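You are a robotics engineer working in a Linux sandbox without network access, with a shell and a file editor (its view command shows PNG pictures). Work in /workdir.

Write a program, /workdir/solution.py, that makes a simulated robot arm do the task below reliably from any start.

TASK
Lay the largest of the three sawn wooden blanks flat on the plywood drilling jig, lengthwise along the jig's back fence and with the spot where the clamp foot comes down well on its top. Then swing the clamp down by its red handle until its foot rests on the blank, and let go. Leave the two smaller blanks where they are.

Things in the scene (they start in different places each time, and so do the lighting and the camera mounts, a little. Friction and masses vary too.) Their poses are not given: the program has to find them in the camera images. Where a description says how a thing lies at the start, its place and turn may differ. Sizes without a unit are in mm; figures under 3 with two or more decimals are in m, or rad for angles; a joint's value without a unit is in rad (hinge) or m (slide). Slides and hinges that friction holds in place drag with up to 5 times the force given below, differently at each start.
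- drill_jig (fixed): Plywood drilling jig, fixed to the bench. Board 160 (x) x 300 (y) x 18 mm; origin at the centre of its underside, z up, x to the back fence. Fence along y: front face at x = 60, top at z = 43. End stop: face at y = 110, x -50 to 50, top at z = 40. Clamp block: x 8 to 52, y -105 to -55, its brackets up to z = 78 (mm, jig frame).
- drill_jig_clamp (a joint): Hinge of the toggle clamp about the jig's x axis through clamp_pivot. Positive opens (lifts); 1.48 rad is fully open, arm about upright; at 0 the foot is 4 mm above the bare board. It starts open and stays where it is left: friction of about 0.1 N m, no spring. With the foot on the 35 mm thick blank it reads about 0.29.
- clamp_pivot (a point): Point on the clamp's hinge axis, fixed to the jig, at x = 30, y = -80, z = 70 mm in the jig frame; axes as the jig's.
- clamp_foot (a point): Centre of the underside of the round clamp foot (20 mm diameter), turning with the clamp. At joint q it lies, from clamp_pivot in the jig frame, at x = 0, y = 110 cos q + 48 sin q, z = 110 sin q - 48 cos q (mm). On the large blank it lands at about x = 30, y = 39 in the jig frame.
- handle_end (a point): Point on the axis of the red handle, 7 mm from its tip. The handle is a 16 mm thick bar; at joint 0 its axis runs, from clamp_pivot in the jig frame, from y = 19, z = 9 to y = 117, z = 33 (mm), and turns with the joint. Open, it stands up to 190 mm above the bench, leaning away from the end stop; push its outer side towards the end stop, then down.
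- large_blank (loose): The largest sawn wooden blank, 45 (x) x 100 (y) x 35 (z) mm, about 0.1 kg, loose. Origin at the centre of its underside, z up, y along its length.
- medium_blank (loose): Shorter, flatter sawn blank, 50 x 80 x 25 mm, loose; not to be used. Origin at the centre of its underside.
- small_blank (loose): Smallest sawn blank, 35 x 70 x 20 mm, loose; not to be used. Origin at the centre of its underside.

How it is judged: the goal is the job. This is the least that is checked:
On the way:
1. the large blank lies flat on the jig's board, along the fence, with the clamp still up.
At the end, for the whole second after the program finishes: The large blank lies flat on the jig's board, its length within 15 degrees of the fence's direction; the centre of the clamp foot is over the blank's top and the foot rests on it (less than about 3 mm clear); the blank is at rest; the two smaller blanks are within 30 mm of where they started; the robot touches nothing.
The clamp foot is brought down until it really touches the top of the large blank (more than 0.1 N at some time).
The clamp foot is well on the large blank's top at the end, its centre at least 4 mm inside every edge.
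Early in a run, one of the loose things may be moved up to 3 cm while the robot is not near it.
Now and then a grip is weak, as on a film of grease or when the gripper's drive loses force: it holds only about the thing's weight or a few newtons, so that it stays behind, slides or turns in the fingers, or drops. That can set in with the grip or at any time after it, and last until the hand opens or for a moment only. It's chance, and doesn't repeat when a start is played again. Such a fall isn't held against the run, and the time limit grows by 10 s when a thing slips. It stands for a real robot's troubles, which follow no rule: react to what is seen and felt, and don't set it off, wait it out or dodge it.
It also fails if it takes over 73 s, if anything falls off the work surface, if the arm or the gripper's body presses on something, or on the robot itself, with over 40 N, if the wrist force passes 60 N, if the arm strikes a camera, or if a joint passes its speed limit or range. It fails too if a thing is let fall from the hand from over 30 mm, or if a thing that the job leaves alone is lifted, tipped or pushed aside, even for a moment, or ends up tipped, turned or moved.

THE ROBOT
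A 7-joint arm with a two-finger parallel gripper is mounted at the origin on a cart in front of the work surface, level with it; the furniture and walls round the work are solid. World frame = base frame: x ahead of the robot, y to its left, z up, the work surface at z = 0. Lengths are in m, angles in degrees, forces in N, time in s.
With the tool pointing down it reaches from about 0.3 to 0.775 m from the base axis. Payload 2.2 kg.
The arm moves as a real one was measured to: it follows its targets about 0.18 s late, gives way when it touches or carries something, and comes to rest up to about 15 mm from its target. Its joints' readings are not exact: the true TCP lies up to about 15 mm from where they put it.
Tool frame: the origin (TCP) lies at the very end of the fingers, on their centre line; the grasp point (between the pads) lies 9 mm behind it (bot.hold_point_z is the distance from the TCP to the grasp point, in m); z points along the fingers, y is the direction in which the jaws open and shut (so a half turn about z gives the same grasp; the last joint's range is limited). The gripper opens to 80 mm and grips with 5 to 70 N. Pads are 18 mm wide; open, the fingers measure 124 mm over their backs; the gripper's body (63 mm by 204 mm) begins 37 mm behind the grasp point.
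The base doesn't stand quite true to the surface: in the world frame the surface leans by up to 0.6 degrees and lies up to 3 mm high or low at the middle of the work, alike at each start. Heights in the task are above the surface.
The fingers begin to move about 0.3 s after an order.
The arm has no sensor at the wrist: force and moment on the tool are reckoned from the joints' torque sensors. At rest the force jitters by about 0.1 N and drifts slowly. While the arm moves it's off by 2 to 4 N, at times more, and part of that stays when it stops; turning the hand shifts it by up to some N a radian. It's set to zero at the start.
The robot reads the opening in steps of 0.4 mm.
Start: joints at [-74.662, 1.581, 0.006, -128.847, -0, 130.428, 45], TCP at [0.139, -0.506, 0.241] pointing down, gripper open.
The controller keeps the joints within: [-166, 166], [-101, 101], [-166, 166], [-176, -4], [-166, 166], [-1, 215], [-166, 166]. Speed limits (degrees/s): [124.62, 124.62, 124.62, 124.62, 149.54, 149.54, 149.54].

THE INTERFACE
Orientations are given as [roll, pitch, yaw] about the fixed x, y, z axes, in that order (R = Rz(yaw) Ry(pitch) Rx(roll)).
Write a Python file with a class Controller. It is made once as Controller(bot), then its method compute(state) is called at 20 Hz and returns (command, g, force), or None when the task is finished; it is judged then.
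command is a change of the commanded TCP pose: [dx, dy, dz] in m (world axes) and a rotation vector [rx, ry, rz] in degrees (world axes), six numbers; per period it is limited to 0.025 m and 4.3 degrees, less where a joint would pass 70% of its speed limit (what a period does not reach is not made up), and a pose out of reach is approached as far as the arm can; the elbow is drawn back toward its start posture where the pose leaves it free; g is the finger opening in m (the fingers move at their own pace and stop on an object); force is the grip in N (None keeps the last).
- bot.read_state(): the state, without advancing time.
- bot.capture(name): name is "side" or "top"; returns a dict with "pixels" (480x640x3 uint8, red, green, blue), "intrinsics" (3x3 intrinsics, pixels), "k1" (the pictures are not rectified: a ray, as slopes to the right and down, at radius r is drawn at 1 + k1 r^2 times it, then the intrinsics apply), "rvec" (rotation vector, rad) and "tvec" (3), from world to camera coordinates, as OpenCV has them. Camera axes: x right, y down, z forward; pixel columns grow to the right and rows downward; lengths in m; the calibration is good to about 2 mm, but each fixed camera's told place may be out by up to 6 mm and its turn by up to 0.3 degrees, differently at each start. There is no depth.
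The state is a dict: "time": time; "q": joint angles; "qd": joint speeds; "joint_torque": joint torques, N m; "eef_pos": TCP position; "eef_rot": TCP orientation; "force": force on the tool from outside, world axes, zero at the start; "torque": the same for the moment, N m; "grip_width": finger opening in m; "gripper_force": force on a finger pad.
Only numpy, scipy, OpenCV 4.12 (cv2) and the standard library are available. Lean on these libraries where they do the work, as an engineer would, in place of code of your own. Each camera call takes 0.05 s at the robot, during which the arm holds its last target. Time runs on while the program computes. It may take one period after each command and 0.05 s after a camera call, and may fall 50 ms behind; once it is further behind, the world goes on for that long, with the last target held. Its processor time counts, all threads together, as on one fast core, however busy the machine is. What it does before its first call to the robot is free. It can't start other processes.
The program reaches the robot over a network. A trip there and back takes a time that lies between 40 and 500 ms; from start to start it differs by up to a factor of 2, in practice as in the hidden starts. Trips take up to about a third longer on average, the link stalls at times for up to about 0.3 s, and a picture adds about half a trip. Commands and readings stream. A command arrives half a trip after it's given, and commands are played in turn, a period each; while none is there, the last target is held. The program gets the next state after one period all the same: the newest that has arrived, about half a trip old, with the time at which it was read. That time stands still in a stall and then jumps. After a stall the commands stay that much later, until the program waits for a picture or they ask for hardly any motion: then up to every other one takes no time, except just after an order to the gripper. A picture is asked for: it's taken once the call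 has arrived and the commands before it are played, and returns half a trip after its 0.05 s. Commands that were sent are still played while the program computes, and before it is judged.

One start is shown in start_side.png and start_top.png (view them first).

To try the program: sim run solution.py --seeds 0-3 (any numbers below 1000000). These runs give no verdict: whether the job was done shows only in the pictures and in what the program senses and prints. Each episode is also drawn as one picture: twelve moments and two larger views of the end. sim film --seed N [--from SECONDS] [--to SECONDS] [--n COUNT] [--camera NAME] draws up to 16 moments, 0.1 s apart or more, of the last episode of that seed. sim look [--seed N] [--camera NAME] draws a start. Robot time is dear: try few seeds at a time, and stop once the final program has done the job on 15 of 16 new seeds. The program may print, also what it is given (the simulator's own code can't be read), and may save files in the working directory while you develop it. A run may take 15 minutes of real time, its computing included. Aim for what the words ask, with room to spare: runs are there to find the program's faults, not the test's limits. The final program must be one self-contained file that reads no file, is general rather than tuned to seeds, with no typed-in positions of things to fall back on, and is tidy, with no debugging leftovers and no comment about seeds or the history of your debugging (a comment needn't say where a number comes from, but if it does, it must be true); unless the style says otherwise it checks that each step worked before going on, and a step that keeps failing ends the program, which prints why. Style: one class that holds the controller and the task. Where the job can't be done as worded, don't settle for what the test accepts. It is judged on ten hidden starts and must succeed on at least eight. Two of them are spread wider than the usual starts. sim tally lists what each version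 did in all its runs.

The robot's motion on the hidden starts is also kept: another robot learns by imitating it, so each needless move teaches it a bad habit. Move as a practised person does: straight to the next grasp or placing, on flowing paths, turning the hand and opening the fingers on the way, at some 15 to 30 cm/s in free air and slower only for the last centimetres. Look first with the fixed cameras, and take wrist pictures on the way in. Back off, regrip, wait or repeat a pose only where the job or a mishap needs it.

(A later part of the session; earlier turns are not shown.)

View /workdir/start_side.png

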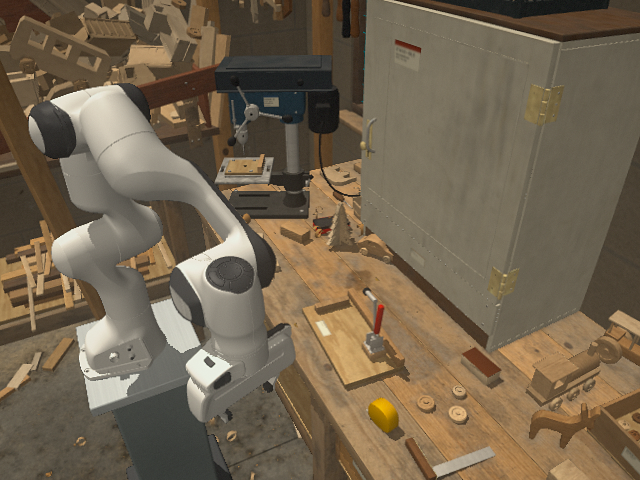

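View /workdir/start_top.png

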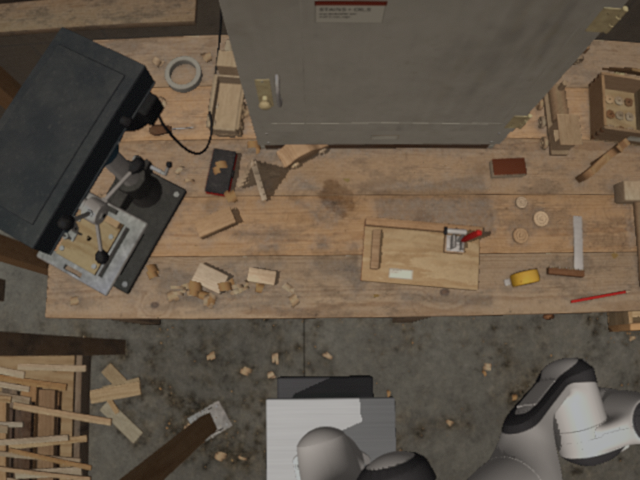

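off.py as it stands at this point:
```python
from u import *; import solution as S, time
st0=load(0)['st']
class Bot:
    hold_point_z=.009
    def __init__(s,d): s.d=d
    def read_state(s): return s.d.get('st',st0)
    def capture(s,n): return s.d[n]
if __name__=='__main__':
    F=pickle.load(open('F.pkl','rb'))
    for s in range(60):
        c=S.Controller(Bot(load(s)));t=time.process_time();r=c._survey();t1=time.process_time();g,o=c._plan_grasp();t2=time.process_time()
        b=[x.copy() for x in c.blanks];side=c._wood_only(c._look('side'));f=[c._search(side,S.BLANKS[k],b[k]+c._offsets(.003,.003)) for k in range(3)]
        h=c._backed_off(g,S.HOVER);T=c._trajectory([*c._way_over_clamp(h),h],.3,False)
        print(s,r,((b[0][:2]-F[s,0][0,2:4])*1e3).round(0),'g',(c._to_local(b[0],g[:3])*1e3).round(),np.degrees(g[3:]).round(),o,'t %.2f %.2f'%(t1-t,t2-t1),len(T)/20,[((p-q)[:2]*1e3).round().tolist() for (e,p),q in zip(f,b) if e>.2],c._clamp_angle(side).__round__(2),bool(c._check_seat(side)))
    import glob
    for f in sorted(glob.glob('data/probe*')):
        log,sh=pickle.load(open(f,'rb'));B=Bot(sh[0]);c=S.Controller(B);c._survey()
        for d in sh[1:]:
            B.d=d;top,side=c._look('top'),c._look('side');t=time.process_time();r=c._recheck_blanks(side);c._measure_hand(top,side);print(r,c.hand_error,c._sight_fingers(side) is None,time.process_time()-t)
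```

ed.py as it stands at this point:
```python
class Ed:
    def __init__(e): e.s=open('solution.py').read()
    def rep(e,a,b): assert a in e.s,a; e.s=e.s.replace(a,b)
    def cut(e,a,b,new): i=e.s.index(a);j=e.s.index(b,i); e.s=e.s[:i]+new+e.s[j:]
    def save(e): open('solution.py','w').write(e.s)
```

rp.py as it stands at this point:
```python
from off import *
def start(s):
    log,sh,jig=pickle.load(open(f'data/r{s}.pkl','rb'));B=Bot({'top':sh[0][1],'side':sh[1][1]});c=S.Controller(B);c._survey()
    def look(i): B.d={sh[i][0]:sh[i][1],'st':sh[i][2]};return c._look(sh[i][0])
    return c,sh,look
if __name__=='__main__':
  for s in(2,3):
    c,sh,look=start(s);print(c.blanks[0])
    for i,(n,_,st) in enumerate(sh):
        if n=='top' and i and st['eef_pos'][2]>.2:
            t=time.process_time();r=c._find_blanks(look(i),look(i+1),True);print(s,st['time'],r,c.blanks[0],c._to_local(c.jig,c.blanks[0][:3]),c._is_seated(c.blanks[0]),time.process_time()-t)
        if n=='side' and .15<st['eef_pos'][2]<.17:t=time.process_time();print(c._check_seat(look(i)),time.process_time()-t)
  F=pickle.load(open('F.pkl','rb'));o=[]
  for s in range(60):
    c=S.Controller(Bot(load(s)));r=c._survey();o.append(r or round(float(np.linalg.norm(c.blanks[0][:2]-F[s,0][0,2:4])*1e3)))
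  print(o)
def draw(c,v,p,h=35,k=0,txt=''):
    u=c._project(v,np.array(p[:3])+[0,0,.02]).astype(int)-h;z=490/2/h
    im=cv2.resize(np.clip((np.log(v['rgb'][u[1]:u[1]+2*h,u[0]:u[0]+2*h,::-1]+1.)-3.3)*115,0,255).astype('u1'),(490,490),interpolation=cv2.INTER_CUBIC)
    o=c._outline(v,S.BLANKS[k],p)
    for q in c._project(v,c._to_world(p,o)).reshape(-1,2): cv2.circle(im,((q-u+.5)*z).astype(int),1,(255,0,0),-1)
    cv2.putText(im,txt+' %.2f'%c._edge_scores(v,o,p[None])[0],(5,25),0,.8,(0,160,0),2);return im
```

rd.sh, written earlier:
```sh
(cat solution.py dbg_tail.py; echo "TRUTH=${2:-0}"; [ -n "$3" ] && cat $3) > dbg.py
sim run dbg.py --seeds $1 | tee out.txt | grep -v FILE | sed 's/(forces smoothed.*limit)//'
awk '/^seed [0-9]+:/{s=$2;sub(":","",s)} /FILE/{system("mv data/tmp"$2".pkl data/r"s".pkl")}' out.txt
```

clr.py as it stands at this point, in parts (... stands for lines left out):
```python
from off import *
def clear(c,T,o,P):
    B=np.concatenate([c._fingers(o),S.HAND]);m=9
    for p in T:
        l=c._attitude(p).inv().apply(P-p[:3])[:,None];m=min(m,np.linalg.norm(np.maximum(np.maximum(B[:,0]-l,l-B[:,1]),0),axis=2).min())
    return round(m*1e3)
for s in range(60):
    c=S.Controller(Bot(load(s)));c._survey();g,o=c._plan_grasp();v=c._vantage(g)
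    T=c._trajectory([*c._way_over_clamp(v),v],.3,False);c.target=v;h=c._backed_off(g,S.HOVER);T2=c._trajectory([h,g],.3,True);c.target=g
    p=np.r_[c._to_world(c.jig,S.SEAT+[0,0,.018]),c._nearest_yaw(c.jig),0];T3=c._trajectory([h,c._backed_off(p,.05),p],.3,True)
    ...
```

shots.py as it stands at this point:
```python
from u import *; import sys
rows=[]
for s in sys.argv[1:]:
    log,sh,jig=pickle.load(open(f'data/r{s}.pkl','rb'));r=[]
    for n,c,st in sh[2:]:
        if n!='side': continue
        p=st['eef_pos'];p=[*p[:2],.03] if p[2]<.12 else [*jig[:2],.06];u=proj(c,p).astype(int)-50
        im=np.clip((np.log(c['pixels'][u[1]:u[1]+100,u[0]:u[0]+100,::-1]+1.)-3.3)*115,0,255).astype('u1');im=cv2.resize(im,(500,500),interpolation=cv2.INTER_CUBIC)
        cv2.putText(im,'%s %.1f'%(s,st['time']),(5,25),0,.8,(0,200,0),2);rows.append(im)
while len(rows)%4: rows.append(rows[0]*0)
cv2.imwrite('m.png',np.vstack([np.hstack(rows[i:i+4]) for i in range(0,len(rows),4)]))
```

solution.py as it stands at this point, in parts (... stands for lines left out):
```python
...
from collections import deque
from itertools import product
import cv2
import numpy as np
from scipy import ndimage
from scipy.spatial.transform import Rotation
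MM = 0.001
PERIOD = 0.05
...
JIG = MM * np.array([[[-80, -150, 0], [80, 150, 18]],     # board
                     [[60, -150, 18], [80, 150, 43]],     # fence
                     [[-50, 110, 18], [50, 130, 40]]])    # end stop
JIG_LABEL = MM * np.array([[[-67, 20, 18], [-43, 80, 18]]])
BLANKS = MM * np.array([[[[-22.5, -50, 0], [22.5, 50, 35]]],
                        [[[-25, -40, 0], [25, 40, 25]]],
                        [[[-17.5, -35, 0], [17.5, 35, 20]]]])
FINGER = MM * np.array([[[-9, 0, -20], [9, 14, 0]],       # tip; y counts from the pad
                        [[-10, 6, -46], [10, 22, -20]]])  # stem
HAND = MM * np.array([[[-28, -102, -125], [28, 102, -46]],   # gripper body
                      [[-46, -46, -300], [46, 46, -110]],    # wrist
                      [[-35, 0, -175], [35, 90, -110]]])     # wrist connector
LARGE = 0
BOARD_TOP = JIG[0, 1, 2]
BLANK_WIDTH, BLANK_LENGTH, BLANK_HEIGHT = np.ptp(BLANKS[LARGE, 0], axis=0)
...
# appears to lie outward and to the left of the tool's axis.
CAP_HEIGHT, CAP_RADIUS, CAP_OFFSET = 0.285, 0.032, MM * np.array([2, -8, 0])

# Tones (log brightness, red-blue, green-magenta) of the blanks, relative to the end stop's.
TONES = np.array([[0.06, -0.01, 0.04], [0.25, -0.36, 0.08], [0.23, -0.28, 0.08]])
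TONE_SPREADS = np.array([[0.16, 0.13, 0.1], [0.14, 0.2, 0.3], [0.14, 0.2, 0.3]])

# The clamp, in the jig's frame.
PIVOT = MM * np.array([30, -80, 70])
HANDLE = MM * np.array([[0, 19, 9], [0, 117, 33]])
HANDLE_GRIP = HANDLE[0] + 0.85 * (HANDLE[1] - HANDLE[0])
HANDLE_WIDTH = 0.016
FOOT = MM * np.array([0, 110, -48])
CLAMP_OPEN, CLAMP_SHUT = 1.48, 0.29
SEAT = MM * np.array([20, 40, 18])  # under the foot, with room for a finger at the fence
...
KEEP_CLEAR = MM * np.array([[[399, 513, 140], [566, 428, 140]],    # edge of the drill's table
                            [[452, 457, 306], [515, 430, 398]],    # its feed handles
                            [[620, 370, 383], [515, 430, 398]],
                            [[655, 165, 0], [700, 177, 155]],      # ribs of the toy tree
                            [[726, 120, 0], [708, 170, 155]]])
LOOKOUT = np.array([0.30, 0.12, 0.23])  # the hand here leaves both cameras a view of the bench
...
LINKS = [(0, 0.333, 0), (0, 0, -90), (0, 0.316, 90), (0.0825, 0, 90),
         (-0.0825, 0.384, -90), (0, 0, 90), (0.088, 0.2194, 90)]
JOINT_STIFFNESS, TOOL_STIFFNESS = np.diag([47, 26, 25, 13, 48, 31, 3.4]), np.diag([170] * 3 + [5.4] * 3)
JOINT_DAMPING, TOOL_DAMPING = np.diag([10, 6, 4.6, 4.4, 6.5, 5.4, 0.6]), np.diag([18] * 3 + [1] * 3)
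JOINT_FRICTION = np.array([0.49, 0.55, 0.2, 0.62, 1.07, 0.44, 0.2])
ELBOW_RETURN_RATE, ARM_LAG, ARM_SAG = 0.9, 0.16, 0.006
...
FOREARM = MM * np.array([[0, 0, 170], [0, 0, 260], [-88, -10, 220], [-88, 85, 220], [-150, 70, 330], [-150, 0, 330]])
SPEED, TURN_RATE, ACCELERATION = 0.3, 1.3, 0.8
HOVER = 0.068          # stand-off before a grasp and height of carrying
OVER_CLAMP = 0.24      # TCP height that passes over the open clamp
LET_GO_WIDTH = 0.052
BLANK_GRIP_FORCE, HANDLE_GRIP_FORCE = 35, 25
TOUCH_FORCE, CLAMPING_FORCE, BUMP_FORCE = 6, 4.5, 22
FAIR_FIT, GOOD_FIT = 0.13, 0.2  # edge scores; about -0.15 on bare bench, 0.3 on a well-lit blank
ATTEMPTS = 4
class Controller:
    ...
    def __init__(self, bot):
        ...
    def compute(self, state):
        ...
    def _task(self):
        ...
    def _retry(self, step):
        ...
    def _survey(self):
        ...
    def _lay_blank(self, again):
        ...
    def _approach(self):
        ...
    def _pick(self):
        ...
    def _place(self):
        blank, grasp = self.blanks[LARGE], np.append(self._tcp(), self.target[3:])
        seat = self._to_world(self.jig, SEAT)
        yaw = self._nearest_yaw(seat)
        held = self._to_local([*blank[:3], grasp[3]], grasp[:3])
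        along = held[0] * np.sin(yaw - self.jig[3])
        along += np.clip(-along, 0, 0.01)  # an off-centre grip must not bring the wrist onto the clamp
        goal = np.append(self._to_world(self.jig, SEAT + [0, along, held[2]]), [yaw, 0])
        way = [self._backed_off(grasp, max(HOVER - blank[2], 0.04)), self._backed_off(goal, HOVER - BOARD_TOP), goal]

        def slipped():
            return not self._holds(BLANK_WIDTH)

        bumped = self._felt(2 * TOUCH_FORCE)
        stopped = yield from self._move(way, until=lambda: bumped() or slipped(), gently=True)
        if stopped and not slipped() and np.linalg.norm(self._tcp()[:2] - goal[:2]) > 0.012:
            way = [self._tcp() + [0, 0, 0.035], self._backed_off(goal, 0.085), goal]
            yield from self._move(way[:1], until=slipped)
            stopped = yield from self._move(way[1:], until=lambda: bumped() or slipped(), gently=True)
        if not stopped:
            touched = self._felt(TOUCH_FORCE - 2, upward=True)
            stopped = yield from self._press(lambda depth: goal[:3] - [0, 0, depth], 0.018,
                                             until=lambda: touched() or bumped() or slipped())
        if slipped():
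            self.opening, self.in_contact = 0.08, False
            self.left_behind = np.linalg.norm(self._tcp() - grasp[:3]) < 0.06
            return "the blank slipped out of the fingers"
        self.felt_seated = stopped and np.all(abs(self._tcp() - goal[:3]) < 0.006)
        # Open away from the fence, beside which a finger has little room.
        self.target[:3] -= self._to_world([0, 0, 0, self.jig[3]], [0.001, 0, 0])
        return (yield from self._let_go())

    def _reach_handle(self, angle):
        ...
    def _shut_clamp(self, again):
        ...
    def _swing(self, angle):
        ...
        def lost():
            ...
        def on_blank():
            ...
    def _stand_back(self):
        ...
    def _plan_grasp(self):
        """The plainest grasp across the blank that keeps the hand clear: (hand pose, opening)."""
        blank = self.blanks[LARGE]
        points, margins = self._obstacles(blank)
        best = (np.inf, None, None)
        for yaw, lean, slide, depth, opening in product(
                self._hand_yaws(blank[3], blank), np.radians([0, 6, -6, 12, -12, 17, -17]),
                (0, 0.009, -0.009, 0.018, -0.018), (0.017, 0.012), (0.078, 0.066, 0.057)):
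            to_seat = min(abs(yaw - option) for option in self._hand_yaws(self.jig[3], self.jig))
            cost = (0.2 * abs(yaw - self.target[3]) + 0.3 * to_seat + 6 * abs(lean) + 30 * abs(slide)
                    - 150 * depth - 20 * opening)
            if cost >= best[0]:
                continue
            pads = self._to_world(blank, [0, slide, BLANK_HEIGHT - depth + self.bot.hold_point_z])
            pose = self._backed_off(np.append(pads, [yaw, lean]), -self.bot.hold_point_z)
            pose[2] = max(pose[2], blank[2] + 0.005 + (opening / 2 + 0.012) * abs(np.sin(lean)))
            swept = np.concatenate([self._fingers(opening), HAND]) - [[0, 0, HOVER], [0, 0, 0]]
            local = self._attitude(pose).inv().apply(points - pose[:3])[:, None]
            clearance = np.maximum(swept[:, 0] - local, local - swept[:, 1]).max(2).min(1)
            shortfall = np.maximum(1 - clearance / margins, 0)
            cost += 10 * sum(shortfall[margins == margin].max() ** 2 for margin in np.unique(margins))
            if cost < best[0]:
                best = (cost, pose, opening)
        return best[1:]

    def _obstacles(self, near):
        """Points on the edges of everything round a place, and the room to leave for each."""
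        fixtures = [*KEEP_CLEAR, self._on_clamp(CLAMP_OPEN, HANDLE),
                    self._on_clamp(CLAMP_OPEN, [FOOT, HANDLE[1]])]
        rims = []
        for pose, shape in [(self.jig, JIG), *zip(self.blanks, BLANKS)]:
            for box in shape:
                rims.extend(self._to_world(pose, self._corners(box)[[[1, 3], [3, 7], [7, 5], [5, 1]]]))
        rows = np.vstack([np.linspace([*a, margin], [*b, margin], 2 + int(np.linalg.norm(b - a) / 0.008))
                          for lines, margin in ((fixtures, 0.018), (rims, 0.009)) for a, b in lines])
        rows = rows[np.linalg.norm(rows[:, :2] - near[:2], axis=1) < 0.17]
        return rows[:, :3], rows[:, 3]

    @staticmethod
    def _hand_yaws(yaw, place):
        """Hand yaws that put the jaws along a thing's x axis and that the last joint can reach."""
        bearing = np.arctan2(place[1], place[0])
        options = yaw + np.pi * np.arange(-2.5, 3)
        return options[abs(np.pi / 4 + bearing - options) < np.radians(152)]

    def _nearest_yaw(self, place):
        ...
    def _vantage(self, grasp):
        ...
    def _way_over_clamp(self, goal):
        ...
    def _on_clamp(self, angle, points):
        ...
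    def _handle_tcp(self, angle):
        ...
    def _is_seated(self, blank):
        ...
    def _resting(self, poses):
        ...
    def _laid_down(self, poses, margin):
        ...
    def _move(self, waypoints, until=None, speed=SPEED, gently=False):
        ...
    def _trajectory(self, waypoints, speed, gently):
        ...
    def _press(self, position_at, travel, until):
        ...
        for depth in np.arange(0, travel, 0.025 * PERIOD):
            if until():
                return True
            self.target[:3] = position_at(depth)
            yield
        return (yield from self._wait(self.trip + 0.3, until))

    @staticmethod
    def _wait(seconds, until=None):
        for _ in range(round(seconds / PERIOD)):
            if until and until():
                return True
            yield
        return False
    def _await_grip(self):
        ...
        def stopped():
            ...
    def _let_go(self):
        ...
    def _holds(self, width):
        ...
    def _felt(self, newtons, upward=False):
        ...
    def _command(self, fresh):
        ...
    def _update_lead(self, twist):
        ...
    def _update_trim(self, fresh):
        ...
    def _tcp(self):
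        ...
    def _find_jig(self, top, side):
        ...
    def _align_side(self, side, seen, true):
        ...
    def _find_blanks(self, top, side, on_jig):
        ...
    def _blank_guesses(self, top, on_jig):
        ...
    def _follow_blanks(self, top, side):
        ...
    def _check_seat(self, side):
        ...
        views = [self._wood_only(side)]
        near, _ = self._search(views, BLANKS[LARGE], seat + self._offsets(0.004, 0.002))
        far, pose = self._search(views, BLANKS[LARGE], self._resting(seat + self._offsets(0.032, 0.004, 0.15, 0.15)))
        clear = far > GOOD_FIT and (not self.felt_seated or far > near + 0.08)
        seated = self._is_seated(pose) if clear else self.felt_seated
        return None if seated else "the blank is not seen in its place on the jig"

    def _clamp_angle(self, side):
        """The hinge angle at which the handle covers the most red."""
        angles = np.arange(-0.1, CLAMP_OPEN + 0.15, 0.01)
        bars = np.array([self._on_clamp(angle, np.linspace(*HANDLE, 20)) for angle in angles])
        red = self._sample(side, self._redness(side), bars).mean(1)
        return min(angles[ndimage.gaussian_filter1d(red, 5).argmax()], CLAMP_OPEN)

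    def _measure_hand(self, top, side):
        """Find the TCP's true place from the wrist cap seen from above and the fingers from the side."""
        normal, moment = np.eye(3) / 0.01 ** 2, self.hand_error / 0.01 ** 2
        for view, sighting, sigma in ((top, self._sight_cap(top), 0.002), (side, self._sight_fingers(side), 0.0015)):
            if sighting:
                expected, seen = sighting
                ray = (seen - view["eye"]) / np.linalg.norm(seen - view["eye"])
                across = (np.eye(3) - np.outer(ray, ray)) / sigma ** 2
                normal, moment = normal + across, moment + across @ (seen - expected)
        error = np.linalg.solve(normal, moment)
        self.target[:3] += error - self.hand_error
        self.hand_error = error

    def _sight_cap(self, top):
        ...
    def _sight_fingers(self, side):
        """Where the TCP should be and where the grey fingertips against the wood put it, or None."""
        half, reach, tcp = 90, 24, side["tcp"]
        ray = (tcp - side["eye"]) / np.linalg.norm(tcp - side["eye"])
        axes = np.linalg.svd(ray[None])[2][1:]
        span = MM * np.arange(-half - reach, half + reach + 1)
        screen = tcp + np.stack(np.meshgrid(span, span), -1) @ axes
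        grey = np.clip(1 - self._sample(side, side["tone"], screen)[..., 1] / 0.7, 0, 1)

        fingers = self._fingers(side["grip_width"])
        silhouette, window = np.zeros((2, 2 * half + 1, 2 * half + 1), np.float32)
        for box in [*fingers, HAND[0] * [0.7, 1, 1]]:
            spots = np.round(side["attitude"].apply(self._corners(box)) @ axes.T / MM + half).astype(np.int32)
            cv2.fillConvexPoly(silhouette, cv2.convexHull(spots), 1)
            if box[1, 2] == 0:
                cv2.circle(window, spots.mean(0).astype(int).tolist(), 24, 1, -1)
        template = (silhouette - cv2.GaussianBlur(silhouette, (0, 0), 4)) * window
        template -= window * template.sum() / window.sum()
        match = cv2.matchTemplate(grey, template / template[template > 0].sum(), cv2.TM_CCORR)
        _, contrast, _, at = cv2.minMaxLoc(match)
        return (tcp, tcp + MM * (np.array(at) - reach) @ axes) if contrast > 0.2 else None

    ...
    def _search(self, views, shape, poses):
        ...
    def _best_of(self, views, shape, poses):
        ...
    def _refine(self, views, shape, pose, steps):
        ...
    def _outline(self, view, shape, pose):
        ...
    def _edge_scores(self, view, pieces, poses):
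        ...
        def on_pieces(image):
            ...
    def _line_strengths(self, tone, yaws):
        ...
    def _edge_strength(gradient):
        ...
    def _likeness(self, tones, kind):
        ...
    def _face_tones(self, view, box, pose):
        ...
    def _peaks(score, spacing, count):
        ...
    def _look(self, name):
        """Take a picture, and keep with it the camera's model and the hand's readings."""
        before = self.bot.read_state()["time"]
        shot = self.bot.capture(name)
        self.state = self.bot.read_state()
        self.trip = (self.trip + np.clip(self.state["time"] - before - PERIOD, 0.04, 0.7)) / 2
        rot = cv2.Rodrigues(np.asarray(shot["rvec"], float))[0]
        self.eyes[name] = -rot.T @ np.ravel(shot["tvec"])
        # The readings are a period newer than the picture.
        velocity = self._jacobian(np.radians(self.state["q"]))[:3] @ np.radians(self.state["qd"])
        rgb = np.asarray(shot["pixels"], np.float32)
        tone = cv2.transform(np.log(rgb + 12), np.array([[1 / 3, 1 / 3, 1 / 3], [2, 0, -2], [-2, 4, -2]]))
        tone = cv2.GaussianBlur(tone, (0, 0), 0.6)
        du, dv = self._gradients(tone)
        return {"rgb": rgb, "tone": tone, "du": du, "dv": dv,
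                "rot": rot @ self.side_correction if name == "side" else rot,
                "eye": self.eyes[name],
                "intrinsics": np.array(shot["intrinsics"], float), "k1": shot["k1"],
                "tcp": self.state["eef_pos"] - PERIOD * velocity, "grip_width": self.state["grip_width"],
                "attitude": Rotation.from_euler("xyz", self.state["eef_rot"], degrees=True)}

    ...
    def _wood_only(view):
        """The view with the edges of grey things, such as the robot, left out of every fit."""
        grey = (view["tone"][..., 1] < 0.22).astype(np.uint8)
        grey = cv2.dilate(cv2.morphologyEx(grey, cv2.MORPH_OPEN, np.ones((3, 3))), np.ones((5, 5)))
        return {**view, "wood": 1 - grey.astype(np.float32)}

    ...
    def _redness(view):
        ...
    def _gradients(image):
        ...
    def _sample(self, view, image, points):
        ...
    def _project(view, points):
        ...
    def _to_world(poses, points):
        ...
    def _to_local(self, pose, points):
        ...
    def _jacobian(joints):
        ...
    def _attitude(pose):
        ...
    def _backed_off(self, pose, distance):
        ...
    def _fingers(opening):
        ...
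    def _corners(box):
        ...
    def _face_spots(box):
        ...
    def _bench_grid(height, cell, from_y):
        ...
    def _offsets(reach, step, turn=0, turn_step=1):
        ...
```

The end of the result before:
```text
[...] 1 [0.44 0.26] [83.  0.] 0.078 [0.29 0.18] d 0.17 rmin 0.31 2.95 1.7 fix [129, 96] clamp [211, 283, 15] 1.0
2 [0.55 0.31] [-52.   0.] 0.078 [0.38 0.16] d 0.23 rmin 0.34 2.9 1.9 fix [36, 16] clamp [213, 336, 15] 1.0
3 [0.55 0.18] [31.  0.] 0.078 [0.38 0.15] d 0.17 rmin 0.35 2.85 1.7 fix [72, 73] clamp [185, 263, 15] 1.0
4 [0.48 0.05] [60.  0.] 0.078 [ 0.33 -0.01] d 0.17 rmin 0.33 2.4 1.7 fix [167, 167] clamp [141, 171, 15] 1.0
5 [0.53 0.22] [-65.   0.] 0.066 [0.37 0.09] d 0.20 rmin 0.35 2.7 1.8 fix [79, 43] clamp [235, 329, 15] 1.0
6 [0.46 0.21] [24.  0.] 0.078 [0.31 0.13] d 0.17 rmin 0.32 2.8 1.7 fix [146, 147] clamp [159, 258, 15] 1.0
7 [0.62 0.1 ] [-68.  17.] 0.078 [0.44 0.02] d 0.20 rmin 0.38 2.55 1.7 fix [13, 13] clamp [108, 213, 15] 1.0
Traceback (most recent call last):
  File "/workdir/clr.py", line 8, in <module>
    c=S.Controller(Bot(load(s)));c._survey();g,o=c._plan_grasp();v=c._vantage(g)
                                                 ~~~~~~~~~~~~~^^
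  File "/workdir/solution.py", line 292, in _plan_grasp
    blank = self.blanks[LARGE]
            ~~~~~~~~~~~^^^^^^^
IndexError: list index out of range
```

```bash
cd /workdir; OMP_NUM_THREADS=1 python3 -c "
from off import *
o=[]
for s in range(60):
    c=S.Controller(Bot(load(s)));v=c._look('side');t=c._look('top');G=c._bench_grid(0,.01,-.4)[:80,22:]
    u=c._project(v,np.array([.139,-.506,.42])).astype(int);a=v['tone'][u[1]-10:u[1]+10,u[0]-22:u[0]+22,1]
    o.append([*np.percentile(a,[5,95]),*np.percentile(c._sample(v,v['tone'],G)[...,1],[20,50]),np.median(c._sample(t,t['tone'],G)[...,1]),np.median(c._sample(v,v['tone'],c._bench_grid(0,.01,-.5)[:12,6:12])[...,1])])
o=np.array(o);print(o[:9].round(2));print(np.percentile(o,[0,10,50,90,100],axis=0).round(2))"
```

```text
[[0.08 0.11 0.74 0.92 0.73 0.8 ]
 [0.24 0.27 0.89 1.12 0.85 0.96]
 [0.09 0.11 0.75 0.95 0.78 0.81]
 [0.11 0.14 0.79 1.   0.72 0.83]
 [0.16 0.19 0.85 1.05 0.74 0.9 ]
 [0.24 0.28 0.96 1.14 0.81 0.95]
 [0.03 0.06 0.71 0.9  0.7  0.76]
 [0.07 0.1  0.79 0.92 0.74 0.76]
 [0.29 0.33 0.99 1.17 0.86 1.02]]
[[-0.02  0.01  0.7   0.88  0.65  0.71]
 [ 0.05  0.07  0.74  0.92  0.7   0.76]
 [ 0.13  0.16  0.82  1.    0.76  0.84]
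 [ 0.24  0.28  0.95  1.12  0.84  0.96]
 [ 0.33  0.36  1.03  1.25  0.91  1.06]]
```

```bash
cd /workdir; python3 - <<'E'
from ed import Ed
e=Ed()
e.rep('view["tone"][..., 1] < 0.22)','view["grey"] > 0.75)')
e.rep('np.clip(1 - self._sample(side, side["tone"], screen)[..., 1] / 0.7, 0, 1)','self._sample(side, side["grey"], screen)')
e.cut('        return {"rgb": rgb','    @staticmethod\n    def _wood_only','''        view = {"rgb": rgb, "tone": tone, "du": du, "dv": dv, "eye": self.eyes[name],
                "rot": rot @ self.side_correction if name == "side" else rot,
                "intrinsics": np.array(shot["intrinsics"], float), "k1": shot["k1"],
                "tcp": self.state["eef_pos"] - PERIOD * velocity, "grip_width": self.state["grip_width"],
                "attitude": Rotation.from_euler("xyz", self.state["eef_rot"], degrees=True)}
        bench = np.median(self._sample(view, tone, self._bench_grid(0, 0.01, -0.4)[:80, 22:])[..., 1])
        view["grey"] = np.clip(1.25 * (bench - tone[..., 1]) / BENCH_WARMTH[name] - 0.25, 0, 1)
        return view

''')
e.rep("\n# The clamp, in",'BENCH_WARMTH = {"top": 0.68, "side": 0.85}  # red-blue tone of the bench over that of the grey robot\n\n# The clamp, in')
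e.save()
E
OMP_NUM_THREADS=1 python3 clr.py | tail -52
```

```text
8 [0.4  0.26] [85.  0.] 0.078 [0.26 0.18] d 0.17 rmin 0.29 2.95 1.7 fix [139, 129] clamp [187, 298, 15] 1.0
9 [0.57 0.27] [77.  0.] 0.078 [0.39 0.17] d 0.20 rmin 0.33 2.95 1.8 fix [54, 2] clamp [241, 285, 15] 1.0
10 [0.46 0.3 ] [-25.   0.] 0.078 [0.32 0.3 ] d 0.14 rmin 0.32 3.35 1.6 fix [59, 59] clamp [246, 439, 15] 1.0
11 [0.53 0.3 ] [29.  0.] 0.078 [0.36 0.2 ] d 0.20 rmin 0.34 3.05 1.8 fix [49, 49] clamp [242, 379, 15] 1.0
12 [0.54 0.23] [96.  0.] 0.078 [0.37 0.13] d 0.20 rmin 0.31 2.85 1.8 fix [54, 25] clamp [194, 213, 15] 1.0
13 [0.44 0.21] [65.  0.] 0.078 [0.3  0.13] d 0.17 rmin 0.31 2.8 1.7 fix [124, 98] clamp [231, 254, 15] 1.0
14 [0.46 0.3 ] [-19.   0.] 0.078 [0.3  0.24] d 0.17 rmin 0.31 3.15 1.7 fix [58, 57] clamp [241, 294, 15] 1.0
15 [0.41 0.35] [-5.  0.] 0.078 [0.28 0.3 ] d 0.14 rmin 0.30 3.35 1.6 fix [33, 33] clamp [239, 468, 15] 1.0
16 [0.43 0.05] [59.  0.] 0.078 [ 0.31 -0.02] d 0.14 rmin 0.31 2.35 1.6 fix [201, 201] clamp [209, 186, 15] 1.0
17 [0.54 0.33] [50.  0.] 0.078 [0.37 0.23] d 0.19 rmin 0.33 3.15 1.75 fix [34, 33] clamp [230, 339, 15] 1.0
18 [0.52 0.21] [-69.   0.] 0.078 [0.37 0.09] d 0.20 rmin 0.33 2.7 1.8 fix [74, 63] clamp [150, 223, 15] 1.0
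19 [0.5  0.14] [9. 0.] 0.078 [0.35 0.06] d 0.17 rmin 0.33 2.6 1.7 fix [140, 140] clamp [170, 140, 15] 1.0
20 [0.46 0.23] [3. 0.] 0.078 [0.31 0.14] d 0.17 rmin 0.32 2.85 1.7 fix [124, 116] clamp [190, 281, 15] 1.0
21 [0.59 0.11] [-28.   0.] 0.078 [ 0.44 -0.02] d 0.20 rmin 0.39 2.45 1.75 fix [19, 19] clamp [146, 168, 15] 1.0
22 [0.42 0.39] [-53.  17.] 0.078 [0.28 0.25] d 0.20 rmin 0.31 3.15 1.7 fix [22, 22] clamp [209, 469, 15] 1.0
23 [0.59 0.31] [59.  0.] 0.078 [0.4  0.25] d 0.19 rmin 0.32 3.2 1.75 fix [30, 9] clamp [177, 259, 15] 1.0
24 [0.5  0.12] [79.  0.] 0.078 [0.34 0.06] d 0.17 rmin 0.33 2.6 1.7 fix [78, 79] clamp [124, 187, 15] 0.9
25 [0.48 0.32] [-72.   0.] 0.078 [0.32 0.2 ] d 0.20 rmin 0.32 3.0 1.8 fix [46, 46] clamp [157, 387, 15] 1.0
26 [0.53 0.28] [-15.   0.] 0.078 [0.39 0.28] d 0.14 rmin 0.34 3.3 1.6 fix [50, 50] clamp [188, 413, 15] 1.0
27 [0.48 0.06] [21.  0.] 0.078 [0.32 0.  ] d 0.17 rmin 0.32 2.4 1.7 fix [183, 183] clamp [279, 233, 15] 1.0
28 [0.63 0.12] [11.  0.] 0.078 [0.44 0.05] d 0.20 rmin 0.36 2.65 1.8 fix [25, 25] clamp [130, 137, 15] 1.0
29 [0.55 0.31] [80.  0.] 0.078 [0.38 0.21] d 0.20 rmin 0.33 3.05 1.8 fix [34, 35] clamp [139, 273, 15] 1.0
30 [0.43 0.15] [-6.  0.] 0.078 [0.29 0.15] d 0.14 rmin 0.31 2.85 1.6 fix [206, 104] clamp [231, 179, 15] 1.0
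31 [0.56 0.11] [43.  0.] 0.078 [0.37 0.04] d 0.20 rmin 0.34 2.55 1.8 fix [91, 91] clamp [175, 149, 15] 1.0
32 [0.57 0.24] [-68.   0.] 0.078 [0.41 0.11] d 0.20 rmin 0.37 2.8 1.8 fix [70, 29] clamp [145, 341, 15] 1.0
33 [0.56 0.16] [-2.  0.] 0.078 [0.39 0.06] d 0.20 rmin 0.36 2.6 1.8 fix [82, 51] clamp [233, 239, 15] 1.0
34 [0.47 0.35] [39.  0.] 0.078 [0.34 0.28] d 0.15 rmin 0.33 3.25 1.6 fix [27, 27] clamp [204, 447, 15] 1.0
35 [0.41 0.1 ] [56.  0.] 0.078 [ 0.36 -0.03] d 0.14 rmin 0.36 2.35 1.6 fix [185, 179] clamp [102, 103, 15] 1.0
36 [0.49 0.24] [-43.   0.] 0.078 [0.33 0.11] d 0.20 rmin 0.33 2.75 1.8 fix [104, 84] clamp [194, 363, 15] 1.0
37 [0.39 0.43] [-7. 17.] 0.078 [0.28 0.38] d 0.13 rmin 0.31 3.55 1.6 fix [3, 2] clamp [244, 482, 15] 1.0
38 [0.49 0.06] [-52.   0.] 0.078 [ 0.32 -0.04] d 0.20 rmin 0.32 2.3 1.8 fix [104, 105] clamp [203, 225, 15] 1.0
39 [0.43 0.26] [  3. -12.] 0.078 [0.28 0.17] d 0.17 rmin 0.30 2.95 1.7 fix [70, 71] clamp [175, 261, 15] 1.0
40 [0.46 0.3 ] [54.  0.] 0.078 [0.31 0.21] d 0.17 rmin 0.32 3.05 1.7 fix [92, 92] clamp [181, 342, 15] 1.0
41 [0.51 0.33] [54.  0.] 0.078 [0.35 0.27] d 0.17 rmin 0.33 3.25 1.7 fix [42, 44] clamp [236, 374, 15] 1.0
42 [0.53 0.22] [-1.  0.] 0.078 [0.35 0.12] d 0.20 rmin 0.34 2.8 1.8 fix [104, 93] clamp [185, 343, 15] 1.0
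43 [0.47 0.25] [85.  0.] 0.078 [0.32 0.16] d 0.17 rmin 0.32 2.95 1.7 fix [109, 104] clamp [213, 417, 15] 1.0
44 [0.54 0.2 ] [69.  0.] 0.078 [0.35 0.13] d 0.20 rmin 0.33 2.8 1.8 fix [35, 36] clamp [136, 235, 15] 1.0
45 [0.41 0.07] [-55.   0.] 0.078 [ 0.31 -0.06] d 0.17 rmin 0.31 2.25 1.7 fix [165, 165] clamp [145, 204, 15] 1.0
46 [0.45 0.14] [-9.  0.] 0.078 [0.31 0.16] d 0.14 rmin 0.32 2.9 1.6 fix [180, 107] clamp [282, 277, 15] 1.0
47 [0.47 0.05] [11.  0.] 0.078 [ 0.32 -0.03] d 0.17 rmin 0.33 2.3 1.7 fix [185, 186] clamp [226, 158, 15] 1.0
48 [0.48 0.15] [47.  0.] 0.078 [0.32 0.09] d 0.17 rmin 0.32 2.65 1.7 fix [116, 116] clamp [168, 263, 15] 1.0
49 [0.45 0.4 ] [ 9. 17.] 0.066 [0.33 0.37] d 0.12 rmin 0.32 3.55 1.6 fix [9, 9] clamp [236, 464, 15] 1.0
50 [0.49 0.16] [-1.  0.] 0.078 [0.34 0.07] d 0.17 rmin 0.33 2.65 1.7 fix [153, 123] clamp [191, 196, 15] 1.0
51 [0.52 0.13] [-51.   0.] 0.078 [0.37 0.01] d 0.20 rmin 0.36 2.45 1.8 fix [56, 57] clamp [146, 281, 15] 1.0
52 [0.43 0.22] [86.  0.] 0.078 [0.28 0.14] d 0.17 rmin 0.29 2.8 1.7 fix [143, 125] clamp [200, 340, 15] 0.9
53 [0.53 0.22] [-74.   0.] 0.078 [0.37 0.1 ] d 0.20 rmin 0.33 2.7 1.8 fix [69, 68] clamp [121, 203, 15] 1.0
54 [0.46 0.25] [63.  0.] 0.078 [0.31 0.17] d 0.17 rmin 0.32 2.9 1.7 fix [123, 117] clamp [139, 236, 15] 1.0
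55 [0.48 0.12] [40.  0.] 0.078 [0.32 0.05] d 0.18 rmin 0.32 2.55 1.7 fix [146, 147] clamp [179, 175, 15] 1.0
56 [0.43 0.24] [-65.   0.] 0.078 [0.26 0.24] d 0.17 rmin 0.29 3.15 1.7 fix [130, 120] clamp [216, 454, 15] 1.0
57 [0.55 0.17] [-69.   0.] 0.078 [0.38 0.06] d 0.20 rmin 0.36 2.6 1.8 fix [23, 23] clamp [187, 299, 15] 1.0
58 [0.49 0.23] [-64.   0.] 0.066 [0.34 0.1 ] d 0.20 rmin 0.33 2.7 1.8 fix [114, 75] clamp [203, 340, 15] 1.0
59 [0.5  0.18] [24.  0.] 0.078 [0.36 0.09] d 0.17 rmin 0.32 2.7 1.7 fix [118, 81] clamp [246, 164, 15] 1.0
```

```bash
cd /workdir; python3 - <<'E'
from ed import Ed
e=Ed()
e.cut("            local = self._attitude(pose).inv()","            cost += 10 * sum","            shortfall = np.maximum(1 - self._clearance(pose, swept, points) / margins, 0)\n")
e.rep('''0.3 * to_seat + 6 * abs(lean) + 30 * abs(slide)
                    - 150''','''0.3 * to_seat + 0.7 * (lean != 0) + 5 * abs(lean)
                    + 30 * abs(slide) - 150''')
e.rep('''    def _obstacles(''','''    def _clearance(self, pose, boxes, points):
        """How far each point lies outside the hand's boxes."""
        local = self._attitude(pose).inv().apply(points - pose[:3])[:, None]
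        return np.maximum(boxes[:, 0] - local, local - boxes[:, 1]).max(2).min(1)

    def _clear_way(self, way):
        """The way, with its first leg bowed towards the base if the hand would graze a fixture."""
        points = np.linspace(KEEP_CLEAR[:, 0], KEEP_CLEAR[:, 1], 20).reshape(-1, 3)
        enough = min(0.025, *(self._clearance(pose, HAND, points).min() - 0.003 for pose in (self.target, *way)))
        middle = (way[0][:3] + way[1][:3]) / 2
        for option in (way, *([way[0], middle - [bow, 0, 0], *way[1:]] for bow in (0.03, 0.06, 0.1))):
            poses = self._trajectory(option, SPEED, True)[::2]
            if min(self._clearance(pose, HAND, points).min() for pose in poses) > enough:
                break
        return option

    def _obstacles(''')
e.rep("        stopped = yield from self._move(way, until=lambda: bumped() or slipped()","        stopped = yield from self._move(self._clear_way(way), until=lambda: bumped() or slipped()")
e.save()
E
sed -i 's/T3=c._trajectory(\[h,c._backed_off(p,.05),p\]/W=c._clear_way([h,c._backed_off(p,.05),p]);T3=c._trajectory(W/; s/,min(wd))/,len(W))/' clr.py; OMP_NUM_THREADS=1 python3 clr.py | grep -E ' 4$|^39|^5 |^58'; bash rd.sh 0-5 1
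```

```text
2 [0.55 0.31] [-52.   0.] 0.078 [0.38 0.16] d 0.23 rmin 0.34 2.9 1.9 fix [36, 35] clamp [213, 336, 15] 4
5 [0.53 0.22] [-65.   0.] 0.066 [0.37 0.09] d 0.20 rmin 0.35 2.7 1.8 fix [79, 43] clamp [235, 329, 15] 3
9 [0.57 0.27] [77.  0.] 0.078 [0.39 0.17] d 0.20 rmin 0.33 2.95 1.8 fix [54, 36] clamp [241, 285, 15] 4
12 [0.54 0.23] [96.  0.] 0.078 [0.37 0.13] d 0.20 rmin 0.31 2.85 1.8 fix [54, 45] clamp [194, 213, 15] 4
23 [0.59 0.31] [59.  0.] 0.078 [0.4  0.25] d 0.19 rmin 0.32 3.2 1.75 fix [30, 30] clamp [177, 259, 15] 4
39 [0.43 0.26] [3. 0.] 0.057 [0.28 0.17] d 0.17 rmin 0.30 2.95 1.7 fix [111, 111] clamp [175, 249, 15] 3
58 [0.49 0.23] [-64.   0.] 0.066 [0.34 0.1 ] d 0.20 rmin 0.33 2.7 1.8 fix [114, 75] clamp [203, 340, 15] 3
seed 0: ran (19.55 s, 0.53 s of it while the program computed)
  peaks : {'wrist_N': 16.89, 'joint_speed': 0.58}
  printed:
    grasp [498.3 360.6  19.9] [-35.2  17. ] 0.078
    follow True ['0.23', '0.25'] [[3, -17, -1], [0, 0, -2], [2, 0, 1]] cap/fing True True
    hand [-2.1  3.7 -3. ] trip 0.14
    grasp [500.6 342.6  18.2] [-35.9  12. ] 0.078
    letgo 9.8 [19.2 44.2 39.1] he [-2.1  3.7 -3. ] F [-0.4 -4.1  8.6] 0.047502
    letgo 14.4 [ 31.2  -3.1 119.9] he [-1.1  3.5 -3. ] F [-6.2 -9.1 10.3] 0.01508
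    angle 0.25
    end 15.8667
    truth 0.28 [17.6 45.  18. ] 1.5
    truth 0.29 [18.6 45.2 18. ] -0.8
    Done: the large blank is clamped.
seed 1: ran (23.95 s, 0.57 s of it while the program computed)
  peaks : {'wrist_N': 17.84, 'joint_speed': 0.46}
  printed:
    grasp [436.8 261.7  18. ] [83.2  0. ] 0.078
    follow True ['0.30', '0.31'] [[22, -11, 1], [1, -1, 0], [0, -1, 0]] cap/fing True True
    hand [-9.8  9.1 -4.3] trip 0.19
    grasp [458.8 251.   18. ] [84.  0.] 0.078
    letgo 9.7 [20.6 43.9 36.4] he [-9.8  9.1 -4.3] F [-0.   0.   7.1] 0.044863
    letgo 12.9 [  26.5 -105.3  162.1] he [-9.8  9.1 -4.3] F [-3.1 -2.2 -1.3] 0.000377
    14.1 s: the fingers did not close on the handle
    angle 1.37
    letgo 18.4 [ 32.1   8.1 114.9] he [-6.4 10.6 -4.3] F [-0.6 -2.3 18. ] 0.01508
    angle 0.30
    end 19.9833
    truth 0.27 [21.3 50.1 18. ] 0.0
    truth 0.29 [20.4 48.2 18. ] 1.5
    Done: the large blank is clamped.
seed 2: ran (21.23 s, 0.54 s of it while the program computed)
  peaks : {'wrist_N': 16.98, 'joint_speed': 0.51}
  printed:
    grasp [551.2 308.5  18. ] [-51.7   0. ] 0.078
    follow True ['0.19', '0.26'] [[15, 11, -2], [0, 1, 0], [-8, -19, -15]] cap/fing True True
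    hand [-1.5  5.5 -5.4] trip 0.17
    grasp [577.3 304.8  18. ] [-53.3   0. ] 0.078
    letgo 10.5 [21.  35.3 35.2] he [-1.5  5.5 -5.4] F [-1.3  0.5  3.9] 0.044863
    letgo 15.4 [ 31.8  -1.6 118.4] he [ 2.6  5.1 -5.4] F [-3.  -7.1 10. ] 0.01508
    angle 0.27
    end 17.0
    truth 0.34 [24.5 56.5 18. ] -1.5
    truth 0.29 [24.4 55.2 18. ] -5.4
    Done: the large blank is clamped.
seed 3: ran (20.39 s, 0.54 s of it while the program computed)
  peaks : {'wrist_N': 19.27, 'joint_speed': 0.62}
  printed:
    grasp [549.3 176.7  18. ] [30.8  0. ] 0.078
    follow True ['0.09', '0.28'] [[21, -7, -1], [0, 0, 0], [0, -9, 13]] cap/fing True True
    hand [-5.9 -0.5 -2.1] trip 0.21
    grasp [570.7 169.4  18. ] [30.  0.] 0.078
    letgo 9.8 [21.2 44.3 34.7] he [-5.9 -0.5 -2.1] F [-5.4  1.6  7.9] 0.044863
    letgo 14.7 [ 32.4 -13.9 123.6] he [-1.   0.5 -2.1] F [ -4.9 -10.4  11.7] 0.013949
    angle 0.26
    end 16.25
    truth 0.20 [22.1 50.1 18. ] -0.8
    truth 0.30 [20.8 54.9 18. ] -4.6
    Done: the large blank is clamped.
seed 4: ran (20.72 s, 0.89 s of it while the program computed)
  peaks : {'wrist_N': 15.91, 'joint_speed': 0.54}
  printed:
    grasp [484.8  49.9  18. ] [60.  0.] 0.078
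    follow False ['-0.04', '0.26'] [[13, -7, 6], [1, -1, -1], [0, 0, 0]] cap/fing True True
    hand [-12.2   8.8  -3.5] trip 0.14
    3.5 s: the blank is not clearly seen
    grasp [502.3  41.   18. ] [59.3  0. ] 0.078
    letgo 10.6 [19.  43.  37.4] he [-12.2   8.8  -3.5] F [-4.5  3.   7.9] 0.044863
    letgo 15.2 [ 32.1   0.3 119.7] he [-8.6  8.5 -3.5] F [-3.2 -8.2 10.3] 0.01508
    angle 0.19
    end 16.7167
    truth 0.30 [19.8 49.  18. ] 0.8
    truth 0.32 [15.5 48.6 18. ] -2.3
    Done: the large blank is clamped.
seed 5: ran (25.39 s, 0.84 s of it while the program computed)
  peaks : {'wrist_N': 18.33, 'joint_speed': 0.57}
  printed:
    grasp [526.  218.6  18. ] [-65.2   0. ] 0.066
    follow True ['0.23', '0.37'] [[0, 0, 0], [0, -1, 1], [0, 1, -2]] cap/fing True True
    hand [-8.5  3.5 -1.3] trip 0.23
    grasp [526.  218.6  18. ] [-65.2   0. ] 0.066
    5.9 s: a finger landed on something
    grasp [503.  231.7  18. ] [-64.5   0. ] 0.078
    letgo 14.7 [19.8 40.3 37.7] he [-8.5  3.5 -1.3] F [-1.   1.6  5.2] 0.044863
    letgo 19.4 [ 32.1 -11.6 122.4] he [-3.5  3.6 -1.3] F [-5.3 -8.   9.7] 0.01508
    angle 0.29
    end 20.9917
    truth 0.28 [20.9 46.  18. ] 0.8
    truth 0.36 [21.8 43.7 18. ] -3.1
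    Done: the large blank is clamped.
seed 0 drawn, picture: /workdir/pics/film_20_0.png
seed 1 drawn, picture: /workdir/pics/film_20_1.png
seed 2 drawn, picture: /workdir/pics/film_20_2.png
seed 3 drawn, picture: /workdir/pics/film_20_3.png
seed 4 drawn, picture: /workdir/pics/film_20_4.png
seed 5 drawn, picture: /workdir/pics/film_20_5.png
6 run
```

```bash
cd /workdir; for s in 0 1 2 3 4 5; do cp data/r$s.pkl data/r300$s.pkl; done; python3 - <<'E'
from ed import Ed
e=Ed()
e.cut("    def _clamp_angle","    def _measure_hand",'''    def _clamp_angle(self, *views):
        """The hinge angle at which the handle's outer part covers the most red."""
        angles = np.arange(-0.1, CLAMP_OPEN + 0.3, 0.01)
        bars = np.array([self._on_clamp(angle, np.linspace(*HANDLE, 20)[6:]) for angle in angles])
        red = sum(self._sample(view, self._redness(view), bars).mean(1) for view in views)
        return min(angles[ndimage.gaussian_filter1d(red, 6).argmax()], CLAMP_OPEN)

''')
e.save()
E
OMP_NUM_THREADS=1 python3 -c "
from rp import *
o=[]
for s in range(60):
    c=S.Controller(Bot(load(s)));t,d=c._look('top'),c._look('side');c._find_jig(t,d);o.append([c._clamp_angle(t),c._clamp_angle(d),c._clamp_angle(t,d)])
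print(np.array(o).T.round(2))
r=[]
for s in range(3000,3006):
    c,sh,look=start(s);t,d=look(2),look(3);c._follow_blanks(t,d);r+=[draw(c,c._wood_only(v),c.blanks[0],50,txt=str(s)) for v in(t,d)]
cv2.imwrite('m.png',np.vstack([np.hstack(r[i:i+4]) for i in(0,4,8)]))
for s,ks in((2000,[3]),(2001,[3]),(2002,[3,7]),(2003,[3,7]),(1002,[3]),(1003,[3,8])):
    c,sh,look=start(3000+s%10);old=c.blanks[0].copy();c._follow_blanks(look(2),look(3));sh=pickle.load(open(f'data/r{s}.pkl','rb'))[1]
    for k in ks:
        c.bot.d={'side':sh[k][1]};v=[c._wood_only(c._look('side'))]
        for nm,p in(('moved',old),('still',c.blanks[0])):
            a=c._refine(v,S.BLANKS[0],p,(.001,));b=c._search(v,S.BLANKS[0],p+c._offsets(.033,.003));print(s,k,nm,'%.2f %.2f'%(a[0],b[0]),((b[1]-c.blanks[0])[:2]*1e3).round())
"
```

View /workdir/m.png

```text
[[1.39 1.33 1.42 1.39 1.46 1.4  1.35 1.4  1.4  1.41 1.33 1.43 1.46 1.45 1.45 1.39 1.32 1.41 1.41 1.38 1.33 1.34 1.37 1.41 1.34 1.43 1.35 1.36 1.41 1.32 1.43
  1.31 1.34 1.38 1.33 1.39 1.38 1.43 1.36 1.46 1.42 1.41 1.32 1.48 1.45 1.4  1.33 1.42 1.41 1.43 1.29 1.46 1.38 1.4  1.46 1.39 1.33 1.35 1.48 1.37]
 [1.41 1.35 1.43 1.39 1.48 1.39 1.36 1.43 1.41 1.43 1.35 1.47 1.48 1.45 1.47 1.42 1.35 1.42 1.45 1.42 1.32 1.36 1.38 1.45 1.37 1.45 1.36 1.37 1.45 1.33 1.44
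  1.33 1.35 1.41 1.33 1.41 1.4  1.43 1.38 1.48 1.48 1.44 1.33 1.47 1.45 1.46 1.33 1.45 1.43 1.44 1.31 1.48 1.41 1.43 1.48 1.41 1.35 1.36 1.48 1.38]
 [1.39 1.34 1.42 1.39 1.47 1.39 1.35 1.41 1.41 1.43 1.34 1.45 1.47 1.45 1.46 1.4  1.33 1.42 1.42 1.39 1.33 1.34 1.38 1.42 1.36 1.44 1.36 1.37 1.42 1.32 1.44
  1.32 1.35 1.39 1.33 1.4  1.39 1.43 1.37 1.47 1.44 1.43 1.33 1.48 1.45 1.45 1.33 1.43 1.43 1.44 1.3  1.47 1.39 1.42 1.47 1.4  1.34 1.36 1.48 1.38]]
2000 3 moved 0.09 0.24 [ 6. -0.]
2000 3 still 0.22 0.24 [5. 0.]
2001 3 moved 0.14 0.34 [1. 1.]
2001 3 still 0.34 0.34 [1. 1.]
2002 3 moved -0.02 0.22 [-1. -4.]
2002 3 still 0.21 0.22 [-1. -4.]
2002 7 moved -0.01 0.22 [ 1. -3.]
2002 7 still 0.22 0.22 [ 1. -3.]
2003 3 moved -0.02 0.12 [-0.  4.]
2003 3 still 0.12 0.12 [0. 4.]
2003 7 moved -0.06 0.10 [-1.  4.]
2003 7 still 0.10 0.10 [-1.  3.]
1002 3 moved -0.02 0.22 [-1. -4.]
1002 3 still 0.21 0.22 [-2. -6.]
1003 3 moved -0.02 0.13 [4. 9.]
1003 3 still 0.10 0.13 [ 5. 10.]
1003 8 moved -0.04 0.11 [-33.  34.]
1003 8 still 0.09 0.11 [-33.  34.]
```

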